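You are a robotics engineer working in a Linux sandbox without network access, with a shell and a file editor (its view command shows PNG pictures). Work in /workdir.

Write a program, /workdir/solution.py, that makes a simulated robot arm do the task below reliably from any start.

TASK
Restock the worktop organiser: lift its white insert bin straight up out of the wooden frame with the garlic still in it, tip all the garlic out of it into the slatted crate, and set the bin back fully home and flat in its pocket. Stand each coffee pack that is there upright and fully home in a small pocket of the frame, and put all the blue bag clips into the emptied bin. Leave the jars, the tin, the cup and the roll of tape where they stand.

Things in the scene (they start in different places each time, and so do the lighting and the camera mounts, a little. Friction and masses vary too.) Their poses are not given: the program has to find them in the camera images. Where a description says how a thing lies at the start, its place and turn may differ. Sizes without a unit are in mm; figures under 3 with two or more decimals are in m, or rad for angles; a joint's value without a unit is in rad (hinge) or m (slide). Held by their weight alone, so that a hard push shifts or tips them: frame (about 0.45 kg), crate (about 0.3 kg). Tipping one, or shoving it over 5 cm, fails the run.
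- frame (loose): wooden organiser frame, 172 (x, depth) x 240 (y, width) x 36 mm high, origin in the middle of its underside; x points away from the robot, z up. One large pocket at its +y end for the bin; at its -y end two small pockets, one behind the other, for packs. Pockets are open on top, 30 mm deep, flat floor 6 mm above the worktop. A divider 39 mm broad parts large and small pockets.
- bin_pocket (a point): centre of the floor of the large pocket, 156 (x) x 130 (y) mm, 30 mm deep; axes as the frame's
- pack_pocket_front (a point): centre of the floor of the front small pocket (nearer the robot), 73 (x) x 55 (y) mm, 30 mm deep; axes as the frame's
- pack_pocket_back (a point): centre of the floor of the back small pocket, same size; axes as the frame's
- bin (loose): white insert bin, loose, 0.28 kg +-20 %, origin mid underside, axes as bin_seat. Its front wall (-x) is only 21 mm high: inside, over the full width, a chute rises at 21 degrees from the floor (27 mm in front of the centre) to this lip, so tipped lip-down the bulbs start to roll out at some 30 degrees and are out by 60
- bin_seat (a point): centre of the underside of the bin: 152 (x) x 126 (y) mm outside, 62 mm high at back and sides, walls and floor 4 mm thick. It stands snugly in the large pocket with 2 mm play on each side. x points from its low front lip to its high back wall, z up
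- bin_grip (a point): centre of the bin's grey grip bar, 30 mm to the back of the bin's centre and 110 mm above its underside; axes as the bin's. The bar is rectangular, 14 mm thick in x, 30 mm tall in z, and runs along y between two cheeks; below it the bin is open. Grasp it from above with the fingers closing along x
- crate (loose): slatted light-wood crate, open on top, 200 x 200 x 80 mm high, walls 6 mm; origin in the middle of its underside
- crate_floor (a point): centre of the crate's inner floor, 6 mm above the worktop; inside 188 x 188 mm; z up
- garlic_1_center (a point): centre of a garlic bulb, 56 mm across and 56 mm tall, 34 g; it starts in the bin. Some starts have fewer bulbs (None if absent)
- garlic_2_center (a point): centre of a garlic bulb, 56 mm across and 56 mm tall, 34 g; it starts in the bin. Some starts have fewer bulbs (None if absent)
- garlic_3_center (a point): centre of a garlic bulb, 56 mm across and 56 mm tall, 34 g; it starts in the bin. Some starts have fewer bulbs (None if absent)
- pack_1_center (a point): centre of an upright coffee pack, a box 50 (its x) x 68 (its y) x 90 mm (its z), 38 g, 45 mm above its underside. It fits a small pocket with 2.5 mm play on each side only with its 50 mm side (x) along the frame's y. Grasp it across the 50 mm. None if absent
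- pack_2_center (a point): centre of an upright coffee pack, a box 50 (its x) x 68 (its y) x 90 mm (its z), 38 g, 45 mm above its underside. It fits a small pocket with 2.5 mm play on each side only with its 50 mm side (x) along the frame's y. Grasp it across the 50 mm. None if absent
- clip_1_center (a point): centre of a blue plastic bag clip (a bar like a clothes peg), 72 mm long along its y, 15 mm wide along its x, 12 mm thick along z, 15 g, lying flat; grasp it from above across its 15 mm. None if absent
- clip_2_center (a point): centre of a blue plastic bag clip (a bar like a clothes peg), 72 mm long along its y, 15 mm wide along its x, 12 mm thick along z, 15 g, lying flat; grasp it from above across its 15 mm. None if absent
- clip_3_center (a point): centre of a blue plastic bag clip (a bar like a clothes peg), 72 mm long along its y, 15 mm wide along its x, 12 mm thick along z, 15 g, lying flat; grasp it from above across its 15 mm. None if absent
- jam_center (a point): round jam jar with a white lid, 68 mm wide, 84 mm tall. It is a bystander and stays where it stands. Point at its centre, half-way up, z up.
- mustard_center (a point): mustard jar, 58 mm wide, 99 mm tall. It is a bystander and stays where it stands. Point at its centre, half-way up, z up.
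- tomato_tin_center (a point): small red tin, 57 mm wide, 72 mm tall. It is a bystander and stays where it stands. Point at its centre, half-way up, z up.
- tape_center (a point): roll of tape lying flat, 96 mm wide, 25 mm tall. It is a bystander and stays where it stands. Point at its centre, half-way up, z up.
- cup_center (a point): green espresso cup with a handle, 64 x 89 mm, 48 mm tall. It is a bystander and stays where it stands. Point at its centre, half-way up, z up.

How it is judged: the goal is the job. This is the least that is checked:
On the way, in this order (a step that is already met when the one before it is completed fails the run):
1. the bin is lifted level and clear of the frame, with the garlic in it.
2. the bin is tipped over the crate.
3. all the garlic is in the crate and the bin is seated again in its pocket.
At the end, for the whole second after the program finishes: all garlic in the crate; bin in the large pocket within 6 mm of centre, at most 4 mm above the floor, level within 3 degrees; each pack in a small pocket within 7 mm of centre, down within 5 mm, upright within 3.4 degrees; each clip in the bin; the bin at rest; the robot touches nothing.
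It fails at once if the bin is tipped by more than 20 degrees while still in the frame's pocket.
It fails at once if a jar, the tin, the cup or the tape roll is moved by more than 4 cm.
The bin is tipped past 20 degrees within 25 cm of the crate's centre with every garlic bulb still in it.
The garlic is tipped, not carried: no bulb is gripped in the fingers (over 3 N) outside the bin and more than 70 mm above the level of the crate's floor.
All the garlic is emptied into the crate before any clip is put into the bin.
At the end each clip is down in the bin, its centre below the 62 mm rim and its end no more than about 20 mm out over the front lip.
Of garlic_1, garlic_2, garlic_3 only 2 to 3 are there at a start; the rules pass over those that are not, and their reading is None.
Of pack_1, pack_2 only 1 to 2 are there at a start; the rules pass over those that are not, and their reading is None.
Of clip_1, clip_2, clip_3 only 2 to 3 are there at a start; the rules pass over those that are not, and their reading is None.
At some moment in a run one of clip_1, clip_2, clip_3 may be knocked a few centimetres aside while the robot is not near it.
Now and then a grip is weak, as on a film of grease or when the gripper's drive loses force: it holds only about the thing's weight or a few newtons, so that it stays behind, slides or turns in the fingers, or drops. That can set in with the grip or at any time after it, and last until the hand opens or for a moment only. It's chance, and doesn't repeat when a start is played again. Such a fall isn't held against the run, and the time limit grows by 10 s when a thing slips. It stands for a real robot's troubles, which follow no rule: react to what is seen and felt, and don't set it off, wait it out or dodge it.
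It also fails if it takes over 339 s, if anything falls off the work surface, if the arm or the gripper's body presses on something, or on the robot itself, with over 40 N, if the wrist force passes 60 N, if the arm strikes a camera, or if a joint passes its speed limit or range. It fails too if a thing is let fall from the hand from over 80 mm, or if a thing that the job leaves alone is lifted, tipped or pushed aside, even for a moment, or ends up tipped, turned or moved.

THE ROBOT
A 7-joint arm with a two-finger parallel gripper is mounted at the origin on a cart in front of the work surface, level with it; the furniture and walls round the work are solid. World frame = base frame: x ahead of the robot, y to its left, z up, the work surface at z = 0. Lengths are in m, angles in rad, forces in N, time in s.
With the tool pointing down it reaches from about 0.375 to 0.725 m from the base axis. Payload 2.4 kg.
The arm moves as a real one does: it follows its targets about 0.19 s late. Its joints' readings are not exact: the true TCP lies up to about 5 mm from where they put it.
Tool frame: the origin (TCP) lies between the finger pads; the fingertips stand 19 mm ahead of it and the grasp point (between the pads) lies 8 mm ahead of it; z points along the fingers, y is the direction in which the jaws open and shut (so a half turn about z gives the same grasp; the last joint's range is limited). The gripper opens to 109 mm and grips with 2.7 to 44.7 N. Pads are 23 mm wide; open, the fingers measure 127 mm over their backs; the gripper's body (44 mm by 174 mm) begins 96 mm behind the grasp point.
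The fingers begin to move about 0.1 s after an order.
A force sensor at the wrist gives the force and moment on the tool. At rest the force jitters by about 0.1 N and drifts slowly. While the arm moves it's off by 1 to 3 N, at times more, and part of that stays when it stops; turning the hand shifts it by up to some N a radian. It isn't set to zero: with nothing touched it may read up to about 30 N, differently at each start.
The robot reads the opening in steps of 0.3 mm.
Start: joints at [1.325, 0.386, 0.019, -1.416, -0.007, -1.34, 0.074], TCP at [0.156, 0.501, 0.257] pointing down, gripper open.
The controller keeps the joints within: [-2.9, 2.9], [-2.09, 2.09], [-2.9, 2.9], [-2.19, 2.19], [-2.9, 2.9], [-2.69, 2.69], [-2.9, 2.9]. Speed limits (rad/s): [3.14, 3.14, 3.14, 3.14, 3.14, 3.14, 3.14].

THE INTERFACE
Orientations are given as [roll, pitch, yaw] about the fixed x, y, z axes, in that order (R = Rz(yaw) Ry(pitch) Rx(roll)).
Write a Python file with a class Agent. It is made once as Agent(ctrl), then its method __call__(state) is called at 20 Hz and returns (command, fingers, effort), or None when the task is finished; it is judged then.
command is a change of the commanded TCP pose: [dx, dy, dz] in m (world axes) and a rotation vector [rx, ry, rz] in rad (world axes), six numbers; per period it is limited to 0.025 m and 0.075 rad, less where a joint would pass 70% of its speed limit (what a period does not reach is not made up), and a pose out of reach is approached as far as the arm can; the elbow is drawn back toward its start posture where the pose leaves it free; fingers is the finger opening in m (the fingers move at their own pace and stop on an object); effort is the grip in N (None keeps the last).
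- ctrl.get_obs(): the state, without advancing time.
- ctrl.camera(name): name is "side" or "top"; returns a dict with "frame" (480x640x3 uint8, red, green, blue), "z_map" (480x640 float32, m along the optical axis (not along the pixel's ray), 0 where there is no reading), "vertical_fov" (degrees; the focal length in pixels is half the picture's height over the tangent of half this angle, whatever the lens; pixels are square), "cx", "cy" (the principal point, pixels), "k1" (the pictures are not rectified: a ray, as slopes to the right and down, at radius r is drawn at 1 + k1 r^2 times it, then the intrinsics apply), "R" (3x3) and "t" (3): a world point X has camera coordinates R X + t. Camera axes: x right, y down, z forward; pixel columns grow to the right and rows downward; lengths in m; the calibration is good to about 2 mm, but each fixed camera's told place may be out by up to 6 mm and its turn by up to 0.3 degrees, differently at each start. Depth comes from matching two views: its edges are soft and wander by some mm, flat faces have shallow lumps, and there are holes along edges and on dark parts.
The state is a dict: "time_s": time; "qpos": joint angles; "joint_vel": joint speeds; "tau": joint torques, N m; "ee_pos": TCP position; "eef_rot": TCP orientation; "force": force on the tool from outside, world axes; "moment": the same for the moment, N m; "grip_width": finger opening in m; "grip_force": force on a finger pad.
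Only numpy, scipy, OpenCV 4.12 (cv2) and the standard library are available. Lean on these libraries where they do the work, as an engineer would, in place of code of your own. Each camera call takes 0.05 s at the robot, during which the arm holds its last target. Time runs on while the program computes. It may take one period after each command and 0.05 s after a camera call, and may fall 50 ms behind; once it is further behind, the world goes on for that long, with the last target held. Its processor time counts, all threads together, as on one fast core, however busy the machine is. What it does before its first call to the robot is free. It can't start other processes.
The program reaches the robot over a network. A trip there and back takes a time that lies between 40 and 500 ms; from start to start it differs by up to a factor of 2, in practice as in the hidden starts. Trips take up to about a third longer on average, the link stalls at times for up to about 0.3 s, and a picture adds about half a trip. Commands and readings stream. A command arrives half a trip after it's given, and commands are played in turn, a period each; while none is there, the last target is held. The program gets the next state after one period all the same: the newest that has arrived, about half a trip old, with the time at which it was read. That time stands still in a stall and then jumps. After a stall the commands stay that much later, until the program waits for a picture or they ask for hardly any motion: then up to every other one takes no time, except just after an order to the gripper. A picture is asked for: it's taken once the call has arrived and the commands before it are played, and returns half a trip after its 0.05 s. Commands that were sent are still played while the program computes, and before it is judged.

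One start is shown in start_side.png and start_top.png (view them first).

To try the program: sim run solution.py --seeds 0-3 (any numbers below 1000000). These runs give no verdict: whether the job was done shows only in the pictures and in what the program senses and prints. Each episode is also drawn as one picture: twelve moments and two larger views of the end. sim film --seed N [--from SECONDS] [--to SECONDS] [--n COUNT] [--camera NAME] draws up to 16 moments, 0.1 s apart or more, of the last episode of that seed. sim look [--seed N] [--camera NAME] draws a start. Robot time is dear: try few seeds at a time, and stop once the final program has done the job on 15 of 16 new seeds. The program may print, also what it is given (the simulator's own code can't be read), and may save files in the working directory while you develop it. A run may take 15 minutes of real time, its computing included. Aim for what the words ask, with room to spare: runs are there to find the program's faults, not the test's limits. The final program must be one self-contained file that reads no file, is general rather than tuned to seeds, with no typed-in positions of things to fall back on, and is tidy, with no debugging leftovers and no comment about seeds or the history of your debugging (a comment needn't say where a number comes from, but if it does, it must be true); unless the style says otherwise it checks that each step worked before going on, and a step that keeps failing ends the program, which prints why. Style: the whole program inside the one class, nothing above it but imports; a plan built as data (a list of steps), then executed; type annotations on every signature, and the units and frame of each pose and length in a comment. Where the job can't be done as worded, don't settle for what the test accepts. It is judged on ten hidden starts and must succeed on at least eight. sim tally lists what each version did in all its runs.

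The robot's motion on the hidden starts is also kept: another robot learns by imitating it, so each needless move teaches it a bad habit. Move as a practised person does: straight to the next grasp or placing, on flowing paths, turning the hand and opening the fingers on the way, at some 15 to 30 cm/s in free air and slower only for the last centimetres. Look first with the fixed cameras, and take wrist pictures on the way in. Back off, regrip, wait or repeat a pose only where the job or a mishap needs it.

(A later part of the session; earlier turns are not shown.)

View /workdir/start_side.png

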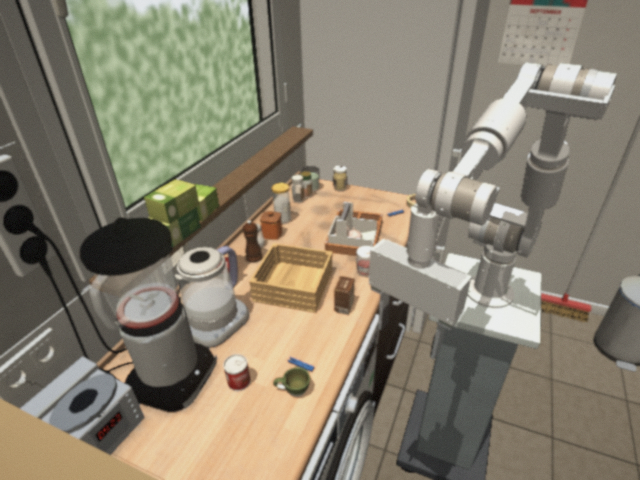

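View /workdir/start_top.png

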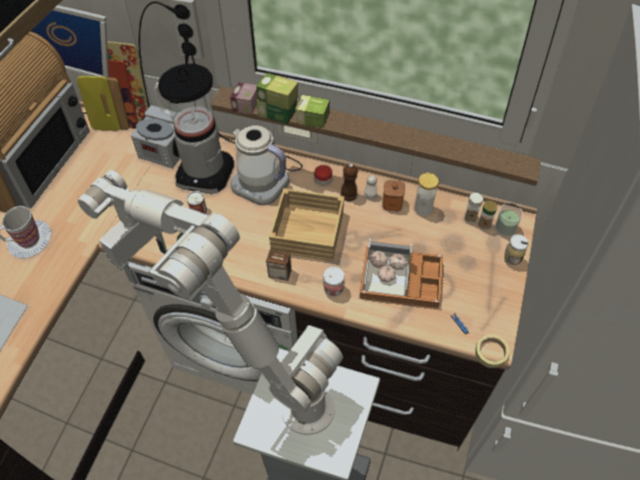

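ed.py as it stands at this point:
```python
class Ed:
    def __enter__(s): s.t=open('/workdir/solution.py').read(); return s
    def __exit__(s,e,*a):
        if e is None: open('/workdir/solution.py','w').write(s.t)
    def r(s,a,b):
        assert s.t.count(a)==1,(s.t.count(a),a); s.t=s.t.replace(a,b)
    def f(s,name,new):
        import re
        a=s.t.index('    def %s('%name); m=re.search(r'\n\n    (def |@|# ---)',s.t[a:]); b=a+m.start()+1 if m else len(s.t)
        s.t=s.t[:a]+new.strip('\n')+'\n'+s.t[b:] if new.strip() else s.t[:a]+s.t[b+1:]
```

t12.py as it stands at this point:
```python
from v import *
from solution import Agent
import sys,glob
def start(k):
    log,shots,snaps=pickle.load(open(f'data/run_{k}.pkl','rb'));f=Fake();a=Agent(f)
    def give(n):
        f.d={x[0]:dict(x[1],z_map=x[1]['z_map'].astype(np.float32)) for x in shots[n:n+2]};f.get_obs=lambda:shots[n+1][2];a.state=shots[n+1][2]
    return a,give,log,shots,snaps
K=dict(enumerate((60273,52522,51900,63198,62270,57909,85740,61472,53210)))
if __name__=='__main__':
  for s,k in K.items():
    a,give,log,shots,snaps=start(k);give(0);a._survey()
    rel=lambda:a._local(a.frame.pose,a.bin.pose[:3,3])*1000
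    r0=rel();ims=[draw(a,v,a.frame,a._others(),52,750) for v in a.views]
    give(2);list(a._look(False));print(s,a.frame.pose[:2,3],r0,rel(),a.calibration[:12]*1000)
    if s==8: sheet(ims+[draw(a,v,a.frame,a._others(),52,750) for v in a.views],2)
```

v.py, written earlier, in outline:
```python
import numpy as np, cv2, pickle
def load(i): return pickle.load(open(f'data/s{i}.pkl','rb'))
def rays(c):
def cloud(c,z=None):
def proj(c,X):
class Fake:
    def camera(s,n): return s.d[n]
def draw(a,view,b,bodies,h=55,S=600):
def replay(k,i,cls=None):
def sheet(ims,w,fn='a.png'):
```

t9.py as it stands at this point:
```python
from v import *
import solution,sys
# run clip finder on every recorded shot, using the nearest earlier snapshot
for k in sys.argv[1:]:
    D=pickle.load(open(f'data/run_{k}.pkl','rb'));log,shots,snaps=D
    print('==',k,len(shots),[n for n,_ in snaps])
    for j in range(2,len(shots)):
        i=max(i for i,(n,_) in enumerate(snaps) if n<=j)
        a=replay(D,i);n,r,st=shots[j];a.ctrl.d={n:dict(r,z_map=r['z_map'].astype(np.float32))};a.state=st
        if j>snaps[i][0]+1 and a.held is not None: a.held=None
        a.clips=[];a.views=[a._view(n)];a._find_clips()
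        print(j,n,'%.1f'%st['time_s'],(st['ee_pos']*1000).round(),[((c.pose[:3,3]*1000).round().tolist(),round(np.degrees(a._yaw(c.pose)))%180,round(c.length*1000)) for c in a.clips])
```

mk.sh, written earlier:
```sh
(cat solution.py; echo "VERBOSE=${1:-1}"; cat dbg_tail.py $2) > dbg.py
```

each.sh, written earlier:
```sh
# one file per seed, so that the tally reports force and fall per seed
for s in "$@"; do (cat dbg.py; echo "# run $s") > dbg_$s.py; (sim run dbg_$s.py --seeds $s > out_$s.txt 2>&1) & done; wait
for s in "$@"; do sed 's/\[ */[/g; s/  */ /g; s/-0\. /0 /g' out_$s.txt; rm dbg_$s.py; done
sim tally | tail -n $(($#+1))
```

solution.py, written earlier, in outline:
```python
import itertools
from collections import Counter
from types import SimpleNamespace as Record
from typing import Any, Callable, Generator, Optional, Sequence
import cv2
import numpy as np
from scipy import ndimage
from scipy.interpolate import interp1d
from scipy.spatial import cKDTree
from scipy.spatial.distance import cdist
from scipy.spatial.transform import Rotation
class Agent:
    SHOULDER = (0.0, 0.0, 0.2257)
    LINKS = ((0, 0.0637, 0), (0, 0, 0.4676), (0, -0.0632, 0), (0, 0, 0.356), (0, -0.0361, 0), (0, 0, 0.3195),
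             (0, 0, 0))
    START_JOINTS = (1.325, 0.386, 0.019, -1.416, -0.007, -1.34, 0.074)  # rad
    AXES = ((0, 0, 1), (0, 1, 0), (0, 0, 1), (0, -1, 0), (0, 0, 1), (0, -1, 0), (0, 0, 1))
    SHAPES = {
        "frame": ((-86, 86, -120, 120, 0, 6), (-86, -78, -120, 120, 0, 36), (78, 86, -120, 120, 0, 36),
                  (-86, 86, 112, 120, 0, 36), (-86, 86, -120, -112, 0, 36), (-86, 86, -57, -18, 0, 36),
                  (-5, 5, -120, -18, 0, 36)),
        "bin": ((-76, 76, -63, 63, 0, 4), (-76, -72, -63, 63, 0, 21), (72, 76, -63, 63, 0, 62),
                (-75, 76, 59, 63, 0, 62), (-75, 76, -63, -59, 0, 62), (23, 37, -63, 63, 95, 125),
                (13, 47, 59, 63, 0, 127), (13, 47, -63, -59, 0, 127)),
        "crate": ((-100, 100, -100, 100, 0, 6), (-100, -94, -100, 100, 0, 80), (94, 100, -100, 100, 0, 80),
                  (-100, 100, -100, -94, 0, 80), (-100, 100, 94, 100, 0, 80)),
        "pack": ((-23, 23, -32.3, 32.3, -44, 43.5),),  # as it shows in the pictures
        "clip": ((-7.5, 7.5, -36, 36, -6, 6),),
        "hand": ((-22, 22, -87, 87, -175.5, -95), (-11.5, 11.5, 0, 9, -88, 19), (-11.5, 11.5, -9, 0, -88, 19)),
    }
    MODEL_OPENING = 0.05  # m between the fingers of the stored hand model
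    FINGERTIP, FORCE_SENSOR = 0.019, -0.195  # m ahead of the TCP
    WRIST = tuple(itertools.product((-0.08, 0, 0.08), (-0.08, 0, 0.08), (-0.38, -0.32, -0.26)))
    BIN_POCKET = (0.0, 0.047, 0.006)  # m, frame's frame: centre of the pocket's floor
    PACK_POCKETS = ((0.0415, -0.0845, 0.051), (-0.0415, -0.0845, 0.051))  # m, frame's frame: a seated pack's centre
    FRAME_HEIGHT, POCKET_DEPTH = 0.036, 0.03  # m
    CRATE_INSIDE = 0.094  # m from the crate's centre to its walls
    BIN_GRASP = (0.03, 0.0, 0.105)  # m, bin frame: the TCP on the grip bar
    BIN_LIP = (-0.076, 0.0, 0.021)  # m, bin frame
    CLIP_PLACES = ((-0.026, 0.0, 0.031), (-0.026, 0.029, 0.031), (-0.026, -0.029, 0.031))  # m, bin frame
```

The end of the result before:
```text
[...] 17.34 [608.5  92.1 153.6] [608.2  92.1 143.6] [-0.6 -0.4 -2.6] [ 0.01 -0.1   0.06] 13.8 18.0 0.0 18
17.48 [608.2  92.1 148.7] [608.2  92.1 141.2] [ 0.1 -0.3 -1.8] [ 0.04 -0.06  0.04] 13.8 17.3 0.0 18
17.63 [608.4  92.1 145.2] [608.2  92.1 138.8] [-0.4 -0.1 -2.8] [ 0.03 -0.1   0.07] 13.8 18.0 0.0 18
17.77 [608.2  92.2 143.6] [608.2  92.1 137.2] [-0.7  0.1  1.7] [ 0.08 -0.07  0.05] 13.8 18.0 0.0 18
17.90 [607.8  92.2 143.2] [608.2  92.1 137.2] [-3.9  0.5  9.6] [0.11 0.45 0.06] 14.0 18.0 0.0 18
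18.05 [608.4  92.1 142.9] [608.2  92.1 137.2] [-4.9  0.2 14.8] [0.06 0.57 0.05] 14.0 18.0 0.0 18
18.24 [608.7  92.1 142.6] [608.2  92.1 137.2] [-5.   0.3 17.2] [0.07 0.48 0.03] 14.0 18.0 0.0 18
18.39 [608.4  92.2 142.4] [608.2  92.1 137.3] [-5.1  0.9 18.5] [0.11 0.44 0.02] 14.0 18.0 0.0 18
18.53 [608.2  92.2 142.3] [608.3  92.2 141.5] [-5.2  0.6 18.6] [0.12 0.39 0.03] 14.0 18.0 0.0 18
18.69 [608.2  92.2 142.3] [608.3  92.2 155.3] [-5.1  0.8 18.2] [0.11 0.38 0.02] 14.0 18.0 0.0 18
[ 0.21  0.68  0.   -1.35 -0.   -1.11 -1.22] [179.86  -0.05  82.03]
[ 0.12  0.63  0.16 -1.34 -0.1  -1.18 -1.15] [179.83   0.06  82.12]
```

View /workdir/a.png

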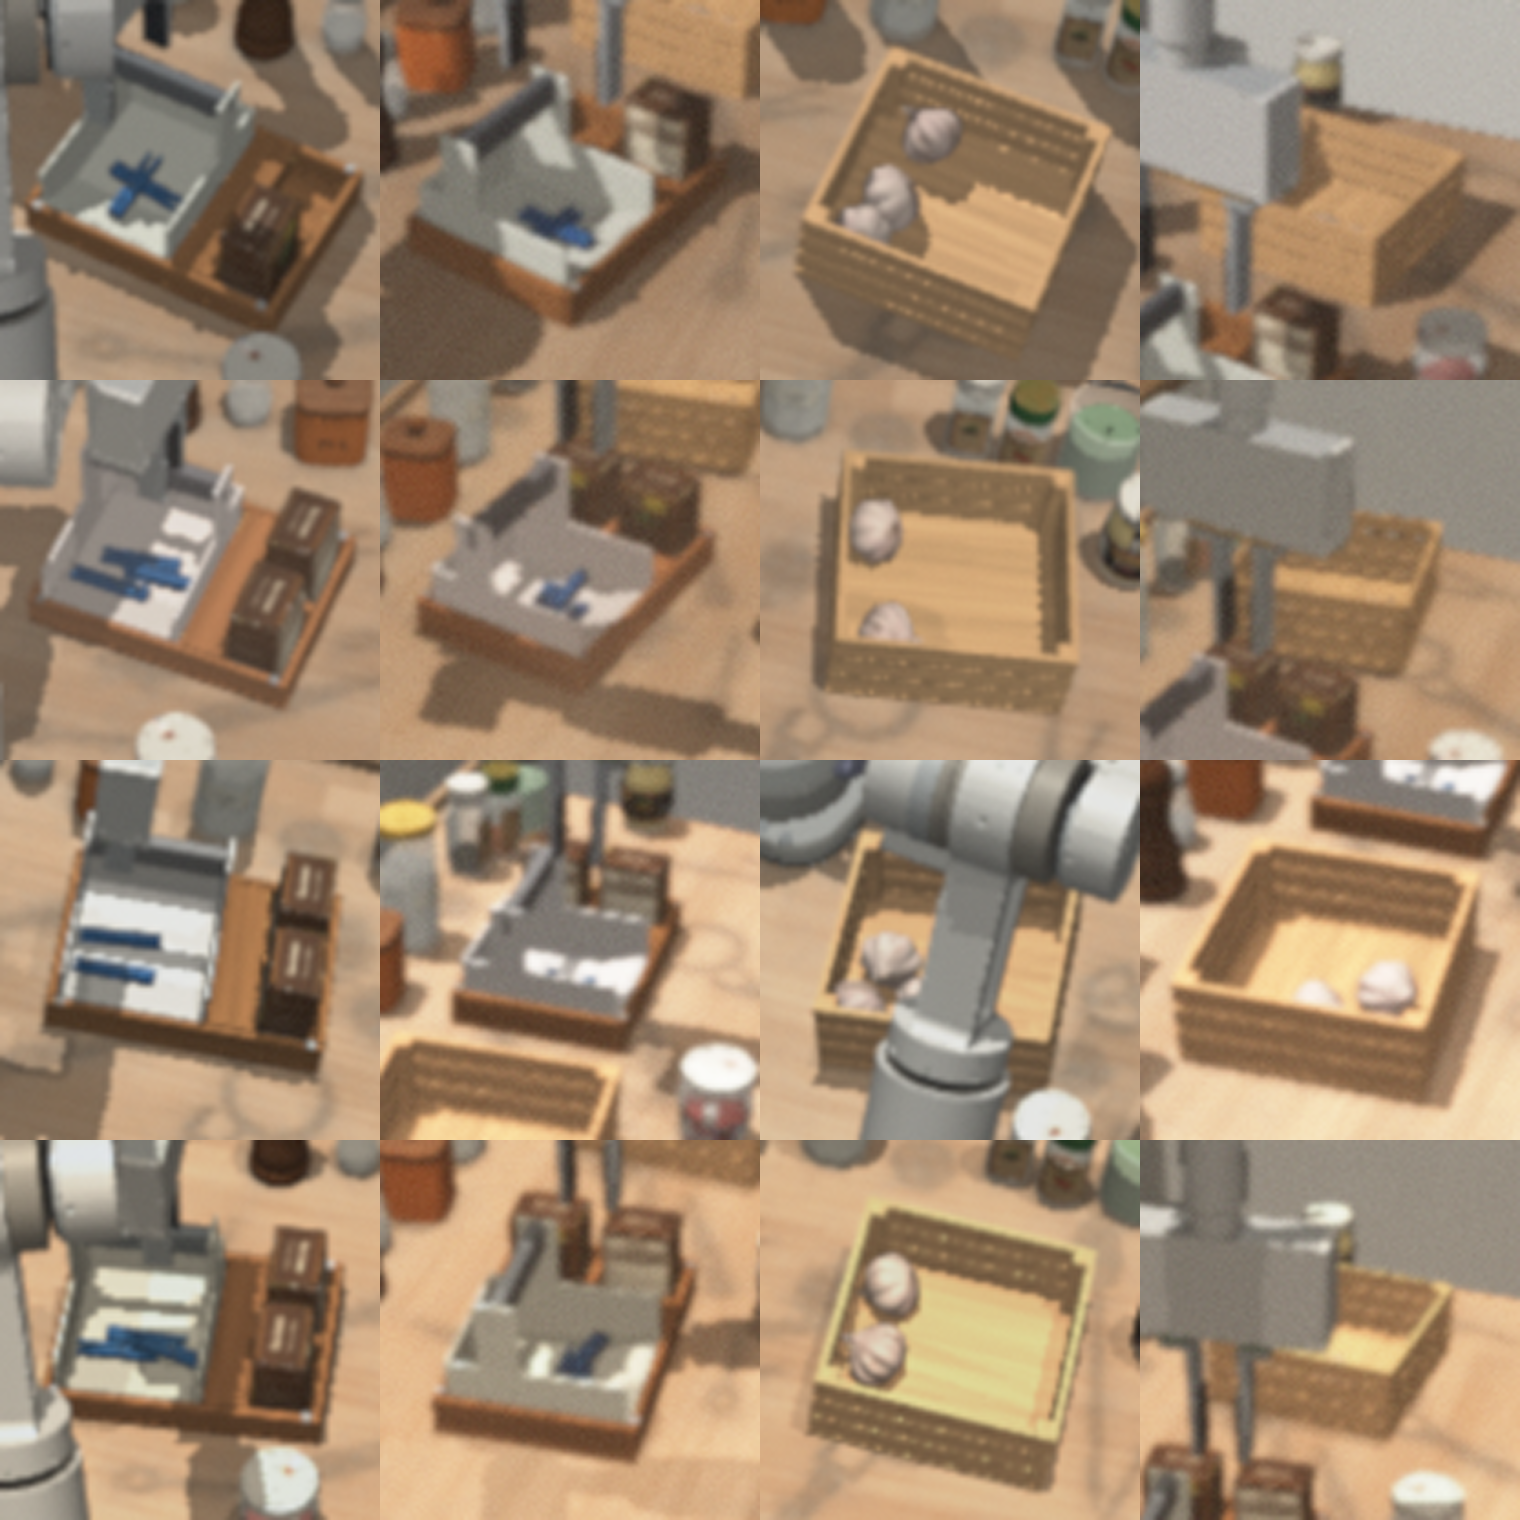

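```bash
cd /workdir && cat > e10.py <<'EOF'
from ed import Ed
with Ed() as e:
    e.r("        return self.bin.pose @ self._pose(self.CLIP_PLACES[self.clips_stowed % len(self.CLIP_PLACES)])\n",
        "        point = self.CLIP_PLACES[self.clips_stowed % len(self.CLIP_PLACES)]\n        return self.bin.pose @ self._pose(point, (0, 0, np.pi / 2))\n")
    e.r('"""Pose at which the next clip is let go."""','''"""Pose at which the next clip is let go, its length along the bin's x."""''')
    e.r("self._pose((0, 0, 0.01), (0, 0, np.pi / 2))","self._pose((0, 0, 0.006))")
    e.r("((-0.026, 0.0, 0.031), (-0.026, 0.029, 0.031), (-0.026, -0.029, 0.031))","((-0.027, 0.0, 0.033), (-0.027, 0.027, 0.033), (-0.027, -0.027, 0.033))")
EOF
python3 e10.py; cat > t18.py <<'EOF'
from t12 import *
import solution
K.update({9:64334,10:58958,11:67959});del K[2]
DATA={k:pickle.load(open(f'data/run_{k}.pkl','rb')) for k in K.values()}
def run(cls,k,skip=False,show=None):
    log,shots,snaps=DATA[k];f=Fake();a=cls(f)
    def give(n):
        f.d={x[0]:dict(x[1],z_map=x[1]['z_map'].astype(np.float32)) for x in shots[n:n+2]};f.get_obs=lambda:shots[n+1][2];a.state=shots[n+1][2]
    give(0);a._survey();cl=[log[i][0] for i in range(1,len(log)) if log[i][0]['grip_force']>15 and log[i-1][0]['grip_force']<=15]
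    for j,(n,_) in enumerate(snaps[:3]):
        if j==1:
            a.state=cl[0];list(a._close(a.bin,.014,40));org=a._kinematics(a.state['qpos'])[0];g=a.grip
        give(n);list(a._look(False))
        if skip and j==1: a.grip=g
    o=np.linalg.inv(a.frame.pose@a._pose(a.BIN_POCKET))@a._reading_error()@org@a.grip
    if show is not None: show+=[draw(a,v,a.bin,a._others(),55,750) for v in a.views]
    return np.r_[o[:3,3]*1000,np.degrees(a._yaw(o)),a._apply(a.grip,a.BIN_GRASP)*1000]
if __name__=='__main__':
    class T(Agent): GRIPPED=(.0001,.0003,.0002,.002,.001,.002)
    for name,cls,skip in(('base',Agent,0),('skip',Agent,1),('tight',T,0),('tight skip',T,1)):
        R=np.array([run(cls,k,skip) for k in K.values()]);print(name,R.mean(0),R.std(0));print(R.T[[0,1,3]])
    S=[];run(Agent,58958,0,S);sheet(S,2)
EOF
OMP_NUM_THREADS=1 python3 t18.py
```

View /workdir/a.png

```text
base [-0.04 -0.46  0.9  -0.16 -0.79 -0.58 -0.77] [0.5  0.81 0.31 0.21 0.83 0.42 0.57]
[[ 0.67  0.12  0.25  0.29  0.53 -0.89  0.11 -0.1   0.02 -0.72 -0.73]
 [ 0.21 -0.81 -0.2   0.11 -1.16  0.29 -0.73 -2.58  0.18 -0.03 -0.39]
 [-0.29  0.25 -0.61 -0.   -0.3  -0.27 -0.08 -0.23  0.01 -0.18 -0.04]]
skip [ 0.15 -0.27  0.56 -0.12 -0.7  -0.15 -0.26] [0.5  0.65 0.31 0.2  0.67 0.38 0.49]
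[[ 0.89  0.43  0.49  0.63  0.58 -0.66  0.26 -0.1   0.12 -0.5  -0.53]
 [ 0.32 -0.6  -0.15  0.26 -1.12  0.51 -0.49 -1.74  0.2   0.1  -0.28]
 [-0.22  0.3  -0.55  0.06 -0.25 -0.22 -0.08 -0.14 -0.03 -0.18 -0.03]]
tight [ 0.16  0.04  0.66 -0.14 -0.28 -0.07 -0.31] [0.51 0.54 0.33 0.2  0.37 0.04 0.43]
[[ 0.82  0.59  0.35  0.37  0.75 -0.81  0.41 -0.3   0.31 -0.46 -0.28]
 [ 0.47 -0.67  0.25  0.58 -1.06  0.82 -0.29 -0.24  0.35  0.28 -0.07]
 [-0.44  0.29 -0.07 -0.07 -0.19 -0.4  -0.28  0.06 -0.06 -0.29 -0.08]]
tight skip [ 0.19  0.07  0.58 -0.12 -0.16 -0.01 -0.17] [0.52 0.54 0.32 0.2  0.31 0.03 0.42]
[[ 0.84  0.63  0.4   0.41  0.77 -0.79  0.47 -0.28  0.35 -0.45 -0.27]
 [ 0.5  -0.67  0.27  0.62 -1.05  0.85 -0.25 -0.1   0.34  0.28 -0.05]
 [-0.41  0.29 -0.05 -0.04 -0.19 -0.37 -0.25  0.09 -0.04 -0.28 -0.07]]
```

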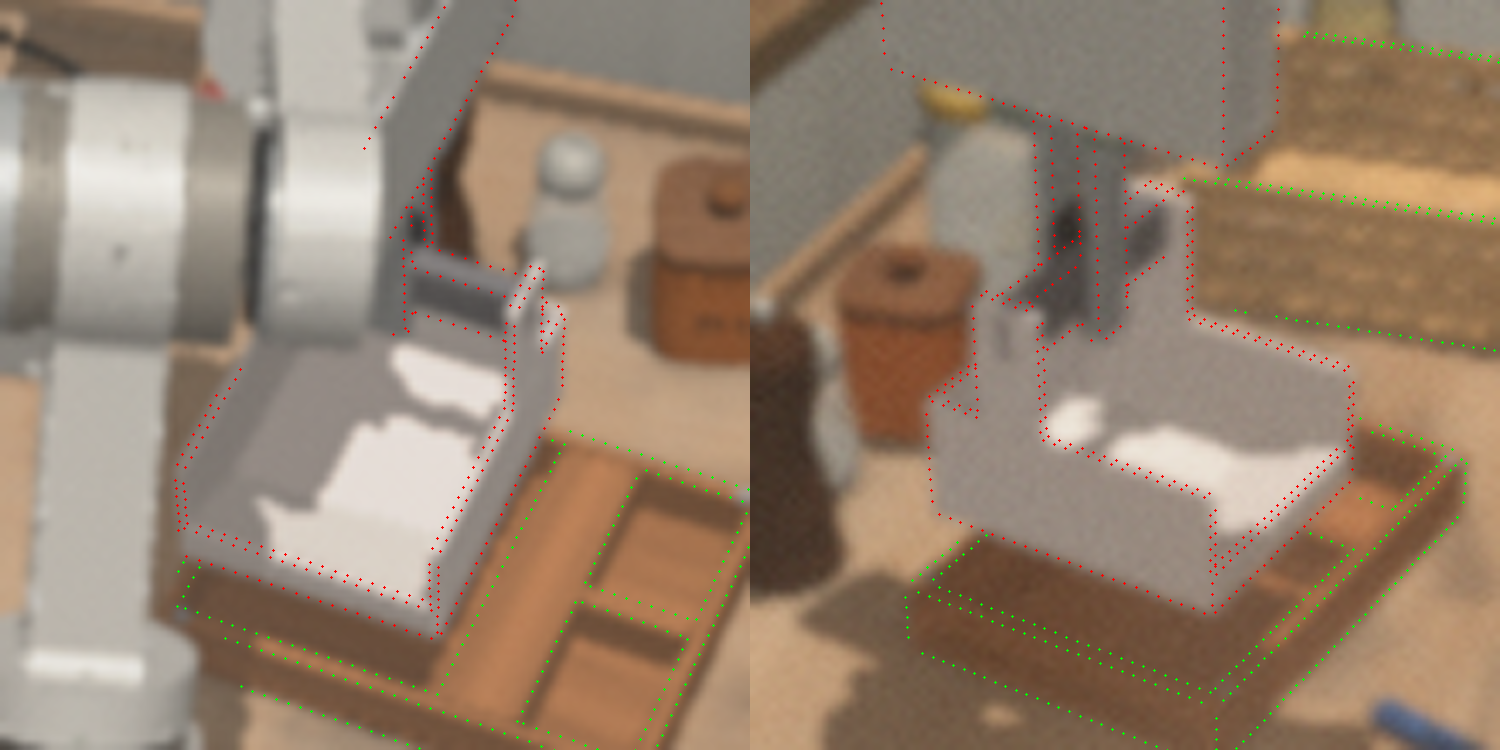

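```bash
cd /workdir && cat > e11.py <<'EOF'
from ed import Ed
with Ed() as e:
    e.r("GRIPPED = (0.0005, 0.0015, 0.0005, 0.005, 0.005, 0.02)",'GRIPPED = {"bin": (1e-4, 0.0003, 0.0002, 0.002, 0.001, 0.002), "pack": (1e-4, 0.0015, 0.0005, 0.004, 0.001, 0.003)}')
    e.r("SLIPPED = (0.0005, 0.005, 0.005, 0.1, 0.01, 0.02)","SLIPPED = (1e-4, 0.005, 0.005, 0.1, 0.002, 0.003)")
    e.r("self.GRIPPED if pose","self.GRIPPED[body.kind] if pose")
EOF
python3 e11.py; cat > x_drop.py <<'EOF'
Dbg=Agent
class Agent(Dbg):
    # open the fingers once per kind, a set time after the grasp
    def tweak(s,r):
        d=vars(s).setdefault('drop',dict(n=0,done=[],open=0))
        plan=DROPS[int(abs(s.ctrl.shots[0][1]['t'][0])*1e6)]
        if s.held is None: d['n']=0
        elif s.held.kind in plan and s.held.kind not in d['done']:
            d['n']+=1
            if d['n']*.05>=plan[s.held.kind]: d['done'].append(s.held.kind);d['open']=8;d['w']=s.held_width+.004;print('  DROP',s.held.kind,s.state['time_s'],s.sent[:3,3]*1000)
        if d['open']: d['open']-=1;return r[0],d['w'],r[2]
        return r
DROPS={60273:dict(bin=.45,pack=.45,clip=.6),52522:dict(pack=1.0,clip=1.4),57909:dict(bin=.3,pack=1.6,clip=1.0)}
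EOF
sh mk.sh 0 x_drop.py; sh each.sh 0 1 5
```

```text
unused {'note'}
seed 0: ran (68.88 s, 2.8 s of it while the program computed)
 peaks (forces smoothed over 0.04 s; joint_speed as a share of its limit): {'wrist_N': 9.11, 'joint_speed': 0.49}
 printed:
 survey 0.30 frame[559.1 198.9 0. ][0 0. -11.1]s0.74 crate[582.9 -142.2 0 ][0. 0. 5.2]s0.76 pack[501.5 -305.8 45. ][0 0. 84.2]s0.78 2 clips
 DROP bin 5.9833 [599. 241.5 147.8]
 weak 6.3333 bin 0.0
 6.8 s: 'pour the garlic' failed: the bin slipped out of the fingers
 RELOCATE bin*[8.4 15.3 113.3][0.1 -0.1 -5.8]s0.68 -> bin*[-0.9 44.9 6. ][0 0. 0.1]s0.74 False ([0.37, 0.38, 0.38, 0.38, 0.41], 1081) 0.56
 insert bin True track [0.1 0.1] w 13.8 F [0.8 1.2 1.2]
 DROP pack 29.3167 [506.6 -305.7 142.3]
 weak 29.825 pack 0.0
 30.4 s: 'seat a pack' failed: the pack slipped out of the fingers
 RELOCATE pack[505.8 -221.8 152.8][-0.3 0.1 83.4]s0.80 -> pack[505.4 -307.2 45.6][-0.6 1.1 84.4]s0.79 False ([0.43, 0.41, 0.29, 0.43, 0.43], 552) 0.38
 insert pack True track [0.1 0.1] w 50.0 F [0.9 1. 1.2]
 DROP clip 46.35 [393.2 341.8 136.3]
 weak 46.7 clip 0.0
 47.2 s: 'put a clip in the bin' failed: the clip slipped out of the fingers
 57.6 s: 'grasp a clip' failed: nothing to grasp is in sight
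 Done: garlic in the crate, bin seated, 1 pack(s) seated, 2 of 2 clips laid in the bin and none seen outside it.
 log 60273
seed 0 drawn, picture: /workdir/pics/film_45_0.png
1 run
seed 1: ran (72.55 s, 2.41 s of it while the program computed)
 peaks (forces smoothed over 0.04 s; joint_speed as a share of its limit): {'wrist_N': 28.54, 'joint_speed': 0.48}
 printed:
 survey 0.30 frame[516.5 -95.2 0. ][0. 0. 10.]s0.70 crate[549. 196.6 0 ][0 0. -2.2]s0.54 pack[401.1 415.1 45. ][0. 0 100.6]s0.58 2 clips
 insert bin True track [0.1 0. ] w 13.8 F [1.5 1.2 2. ]
 DROP pack 20.3833 [413.8 352.1 231.8]
 weak 20.6917 pack 0.007659793482162058
 21.2 s: 'seat a pack' failed: the pack slipped out of the fingers
 RELOCATE pack[434.3 236.7 206.3][-0.1 0. 101. ]s0.67 -> pack[555.7 335.4 26. ][90.2 10.9 108.8]s0.65 False ([0.2, 0.38, 0.2, 0.2, 0.22], 632) 0.28
 25.7 s: 'stand a pack up' failed: the fingers stopped at 58 mm, not on the pack
 28.5 s: 'stand a pack up' failed: the hand ran into something
 insert pack True track [0.2 0.3] w 49.7 F [1.6 1.1 1. ]
 DROP clip 58.225 [475.4 -116.3 183.6]
 weak 58.475 clip 0.0
 59.0 s: 'put a clip in the bin' failed: the clip slipped out of the fingers
 Done: garlic in the crate, bin seated, 1 pack(s) seated, 1 of 2 clips laid in the bin and none seen outside it.
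 log 52522
seed 1 drawn, picture: /workdir/pics/film_46_1.png
1 run
seed 5: stopped at 36.33 s: the arm or the gripper's body pressed on something with over 40 N (arm wrist2 on fridge_c0) (36.33 s, 2.42 s of it while the program computed)
 peaks (forces smoothed over 0.04 s; joint_speed as a share of its limit): {'wrist_N': 8.19, 'joint_speed': 0.62}
 printed:
 survey 0.37 frame[499.4 -124.9 0. ][0 0. -5.]s0.75 crate[536.6 188.5 0. ][0. 0. -10.4]s0.68 pack[421.2 -378.7 45. ][0 0. 164.9]s0.79 3 clips
 DROP bin 6.6 [532.7 -82. 121.8]
 weak 6.8667 bin 0.5477622896432877
 7.4 s: 'pour the garlic' failed: the bin slipped out of the fingers
 RELOCATE bin*[2.3 59.3 93.3][0 0.1 -3.9]s0.73 -> bin*[-1.9 47.9 6. ][0 0. 0.1]s0.74 False ([0.35, 0.38, 0.34, 0.41, 0.41], 471) 0.59
 insert bin True track [0.2 0. ] w 13.8 F [1.2 1.9 1.1]
 DROP pack 27.45 [447.5 -207.3 146.9]
 weak 27.9583 pack 0.0
 28.7 s: 'seat a pack' failed: the pack slipped out of the fingers
 RELOCATE pack*[-39.8 -83.2 121.1][0 0. 90.]s0.82 -> pack*[-40.6 -72.8 55.3][0.6 51.7 91.2]s0.63 False ([0.38, 0.35, 0.5, 0.41, 0.39], 672) 0.42
seed 5 drawn, picture: /workdir/pics/film_47_5.png
1 run
version 23, dbg_5.py: 1 runs, on seeds 5; peak wrist force 8 N, highest fall 40 mm, largest shift of a thing to be left alone 0 mm
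version 24, dbg_1.py: 1 runs, on seeds 1; peak wrist force 28 N, highest fall 102 mm, largest shift of a thing to be left alone 0 mm
version 25, dbg_0.py: 1 runs, on seeds 0; peak wrist force 9 N, highest fall 54 mm, largest shift of a thing to be left alone 0 mm
The program as it stands hasn't run.
```

View /workdir/pics/film_47_5.png

```bash
cd /workdir && cat > t19.py <<'EOF'
from v import *
import dbg
D=pickle.load(open('data/run_52522.pkl','rb'));ims=[]
for i in range(3,len(D[2])):
    a=replay(D,i,dbg.Agent);a.VERB=1;list(a._look())
    ims+=[draw(a,v,a.packs[0] if i<len(D[2])-2 else a.frame,a.packs,30 if i<len(D[2])-2 else 50,380) for v in a.views]
sheet(ims,4)
trace(52522,24.4,28.7,4)
EOF
python3 t19.py | sed 's/\[ */[/g; s/  */ /g; s/-0\. /0 /g';  OMP_NUM_THREADS=1 python3 t9.py 60273 | sed 's/\.0//g' | tail -12
```

View /workdir/a.png

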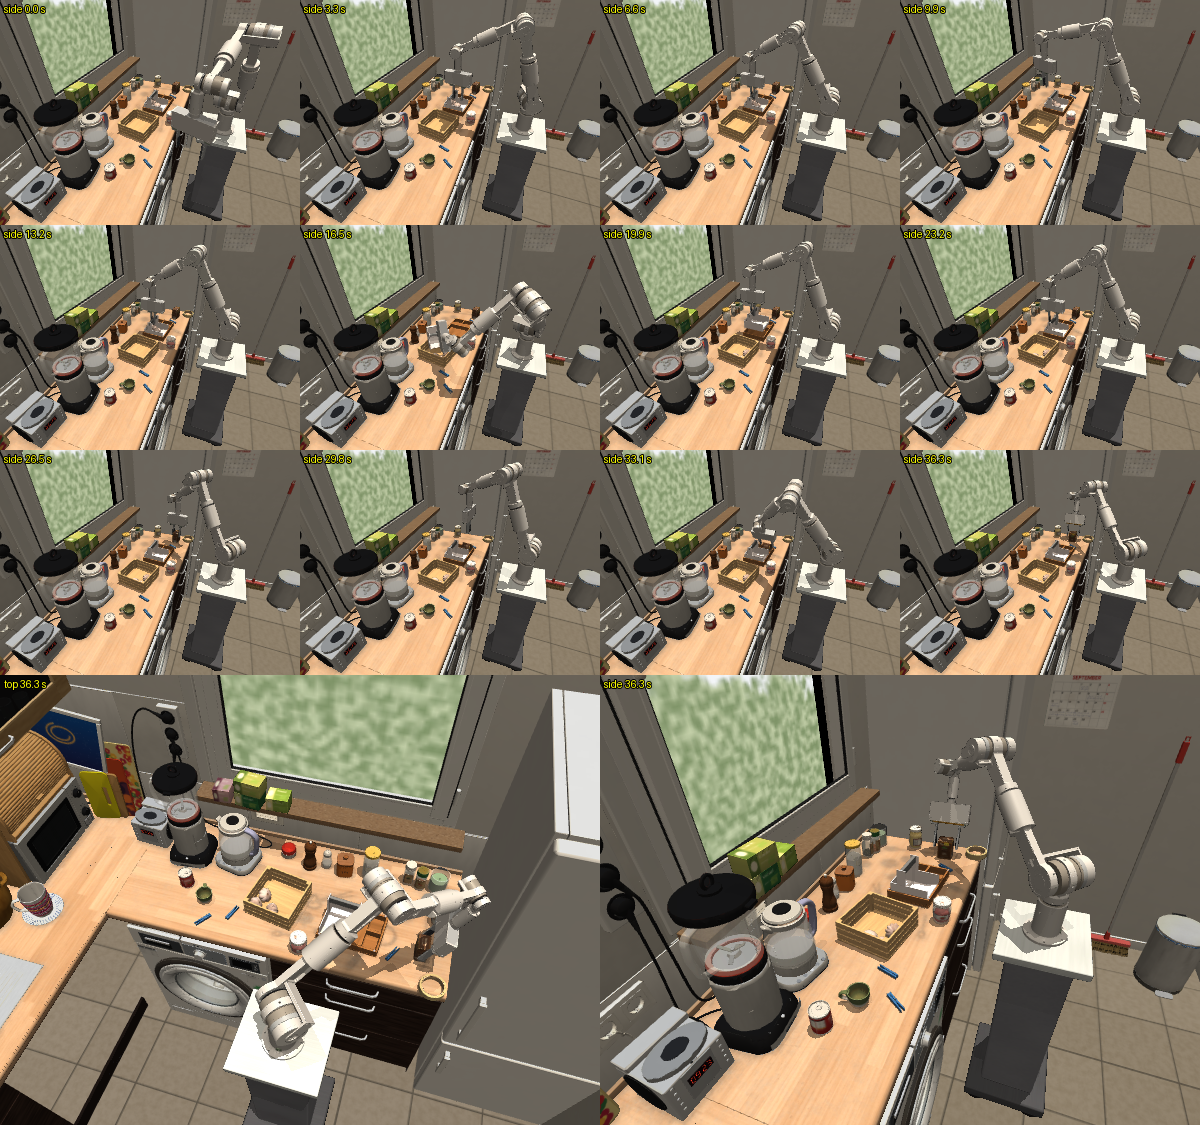

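```text
 RELOCATE pack[434.3 236.7 206.3][-0.1 0. 101. ]s0.67 -> pack[552.6 341.4 29.2][92. -8.1 107. ]s0.66 False ([0.34, 0.16, 0.41, 0.19, 0.22], 631) 0.51
 look 22.5 frame[522.9 -96.4 0. ][0. 0. 10.2]s0.67 bin*[0 47. 6.][0. -0.1 0.2]s0.73 pack[552.6 341.4 29.2][92. -8.1 107. ]s0.66 clips 2 err [1.7 -0.7 0.4] dgrip 
 look 27.4 frame[523. -96.4 0. ][0. 0. 10.3]s0.67 bin*[0. 47. 6.][0. -0.1 0.2]s0.72 pack[553.5 333.2 32.1][91.3 2.3 107.1]s0.65 clips 2 err [2. -0.8 -0.1] dgrip 
 look 30.2 frame[523. -96.3 0. ][0. 0. 10.3]s0.67 bin*[0. 47. 6.][0. -0.1 0.2]s0.74 pack[551.7 334.6 33.7][92.1 -2.7 104.1]s0.59 clips 2 err [2.1 -1. -0.2] dgrip 
 look 36.8 frame[522.8 -94.6 0. ][0. 0. 10.4]s0.68 bin*[0. 47. 6.][0. -0.1 0.2]s0.75 pack[427. 402. 35.4][90. -2.3 43.3]s0.82 clips 2 err [0.8 1. -0.4] dgrip 
 look 44.4 frame[522.6 -94.6 0. ][0. 0. 10.4]s0.68 bin*[0. 47. 6.][0. -0.1 0.2]s0.74 pack[426.5 375.2 45. ][0 0. 28.6]s0.83 clips 2 err [0.8 0.9 -1.2] dgrip 
 look 51.0 frame[521.7 -95.5 0. ][0. 0. 10.4]s0.50 bin*[0. 47. 6.][0. -0.1 0.2]s0.70 pack*[-42.3 -82.6 121.7][-0.1 -0.1 89.9]s0.61 clips 2 err [0 0.6 -0.3] dgrip [-1.1 0 -0.2] [49.1 56.5]
 look 60.8 frame[521.4 -95.5 0. ][0. 0. 10.5]s0.63 bin*[0. 47. 6.][0. -0.1 0.2]s0.73 pack*[-41.5 -84.5 51. ][0. 0. 90.]s0.63 clips 1 err [-0.2 0.5 -0.6] dgrip 
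 look 68.8 frame[521.1 -95.4 0. ][0. 0. 10.5]s0.66 bin*[0 47. 6.][0. -0.1 0.2]s0.71 pack*[-41.5 -84.5 51. ][0. 0. 90.]s0.64 clips 0 err [-0.3 0.5 -0.8] dgrip 
 look 71.0 frame[521.2 -95.3 0. ][0. 0. 10.4]s0.67 bin*[0. 47. 6.][0. -0.1 0.2]s0.77 pack*[-41.5 -84.5 51. ][0. 0. 90.]s0.67 clips 0 err [-0.5 0.3 -0.7] dgrip 
24.43 [548.2 325.8 147.2] [561.9 348.6 86. ] [-0.3 -0.5 0.2] [0.2 0. 0 ] 74.0 0.0 0.07400000000000001 20
24.61 [556.9 348. 114.2] [563.3 344.4 61.4] [-0.1 1.1 -0.1] [0.2 0.1 0 ] 74.0 0.0 0.07400000000000001 20
24.83 [562. 349.7 79. ] [564.7 340.7 41.2] [-0.3 0.6 -0.6] [0.2 0.1 -0.1] 74.0 0.0 0.07400000000000001 20
25.02 [563.7 345.9 55.7] [565. 339.7 36. ] [0.4 1.6 1.8] [0.4 0.1 0 ] 74.0 0.8 0.07400000000000001 20
25.23 [564.7 341.6 40.5] [565. 339.7 36. ] [-0.6 1.6 1.4] [0.4 0.1 0 ] 74.0 0.7 0.0 15
25.41 [565.2 340.3 36.9] [565. 339.7 36. ] [-0.5 1.6 1.5] [0.4 0.1 0 ] 74.0 0.7 0.0 15
25.64 [565.5 338.3 36. ] [565. 339.7 36. ] [-0.2 0 1.2] [0.2 0.1 0 ] 58.4 13.9 0.0 15
25.84 [565.5 338.3 36. ] [565.1 339.7 46.1] [-0.4 0.2 1.6] [0.1 0.2 -0.1] 58.4 13.9 0.070395 15
26.03 [564.8 338.1 36. ] [565.2 339.8 92. ] [0.3 0.9 -0.8] [0.4 0 0. ] 69.1 0.5 0.070395 15
26.23 [564.3 338.2 58.2] [565.2 339.9 147.9] [0.8 -0.1 -0.7] [0.2 0.1 0 ] 70.4 0.0 0.070395 15
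26.44 [565. 339.5 112.2] [565.2 340. 191.6] [-0.7 0.8 -0.8] [0.2 0.1 0 ] 70.4 0.0 0.070395 15
26.63 [565.2 340.2 162.5] [565.1 340. 199.8] [-0.4 -0.1 0.6] [0.2 0.1 -0.1] 70.4 0.0 0.070395 15
26.80 [565. 340.3 189.3] [565.1 340. 199.8] [-1.2 -0.4 1.1] [0.2 0.1 0 ] 70.4 0.0 0.070395 15
27.54 [565.2 340. 199.8] [565.1 340. 198.5] [-0.1 0.2 -0.3] [0.2 0.1 -0.1] 70.4 0.0 0.07400000000000001 15
27.77 [565.2 340. 199.9] [564.2 339.9 170.5] [-0.6 0.2 -0.2] [0.2 0.1 -0.1] 73.2 0.0 0.07400000000000001 15
27.97 [565.9 340.8 192.6] [562.6 339.7 118.5] [-0.7 0.5 0.9] [0.2 0.1 0 ] 74.0 0.0 0.07400000000000001 15
28.17 [565.2 340.9 158. ] [562.2 339. 84.2] [-0.5 1.2 0.5] [0.1 0.1 -0.1] 74.0 0.0 0.07400000000000001 15
28.35 [565.4 338.5 117.2] [562.6 338.1 60.2] [0.6 -0.3 -0.7] [0.1 0.1 -0.1] 74.0 0.0 0.07400000000000001 15
28.54 [568. 340.3 94.4] [562.7 337.7 51.4] [6. 2.2 -0.8] [0.6 -0.3 0.2] 74.0 0.0 0.08595 15
14 top 38.8 [503. 123. 149.] [([393, 340, 6], 158, 60), ([462, 386, 6], 18, 62)]
15 side 39.1 [503. 123. 149.] [([394, 341, 6], 159, 64), ([465, 378, 6], 17, 51)]
16 side 44.3 [394. 342.  88.] [([394, 341, 6], 158, 63), ([464, 380, 6], 18, 54)]
17 top 48.4 [477. 290. 223.] [([454, 408, 6], 21, 18)]
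18 side 48.7 [477. 290. 223.] [([385, 341, 6], 152, 65), ([464, 380, 6], 18, 54)]
19 side 50.9 [461. 387.  87.] [([389, 354, 6], 157, 95)]
20 top 51.1 [462. 387.  85.] [([389, 352, 6], 156, 91)]
21 top 59.1 [541. 251. 200.] [([401, 392, 6], 29, 62)]
22 side 59.4 [541. 251. 200.] [([405, 385, 6], 27, 52)]
23 side 61.1 [401. 393.  90.] [([405, 385, 6], 27, 52)]
24 top 67.1 [544. 278. 200.] []
25 side 67.3 [545. 277. 200.] []
```

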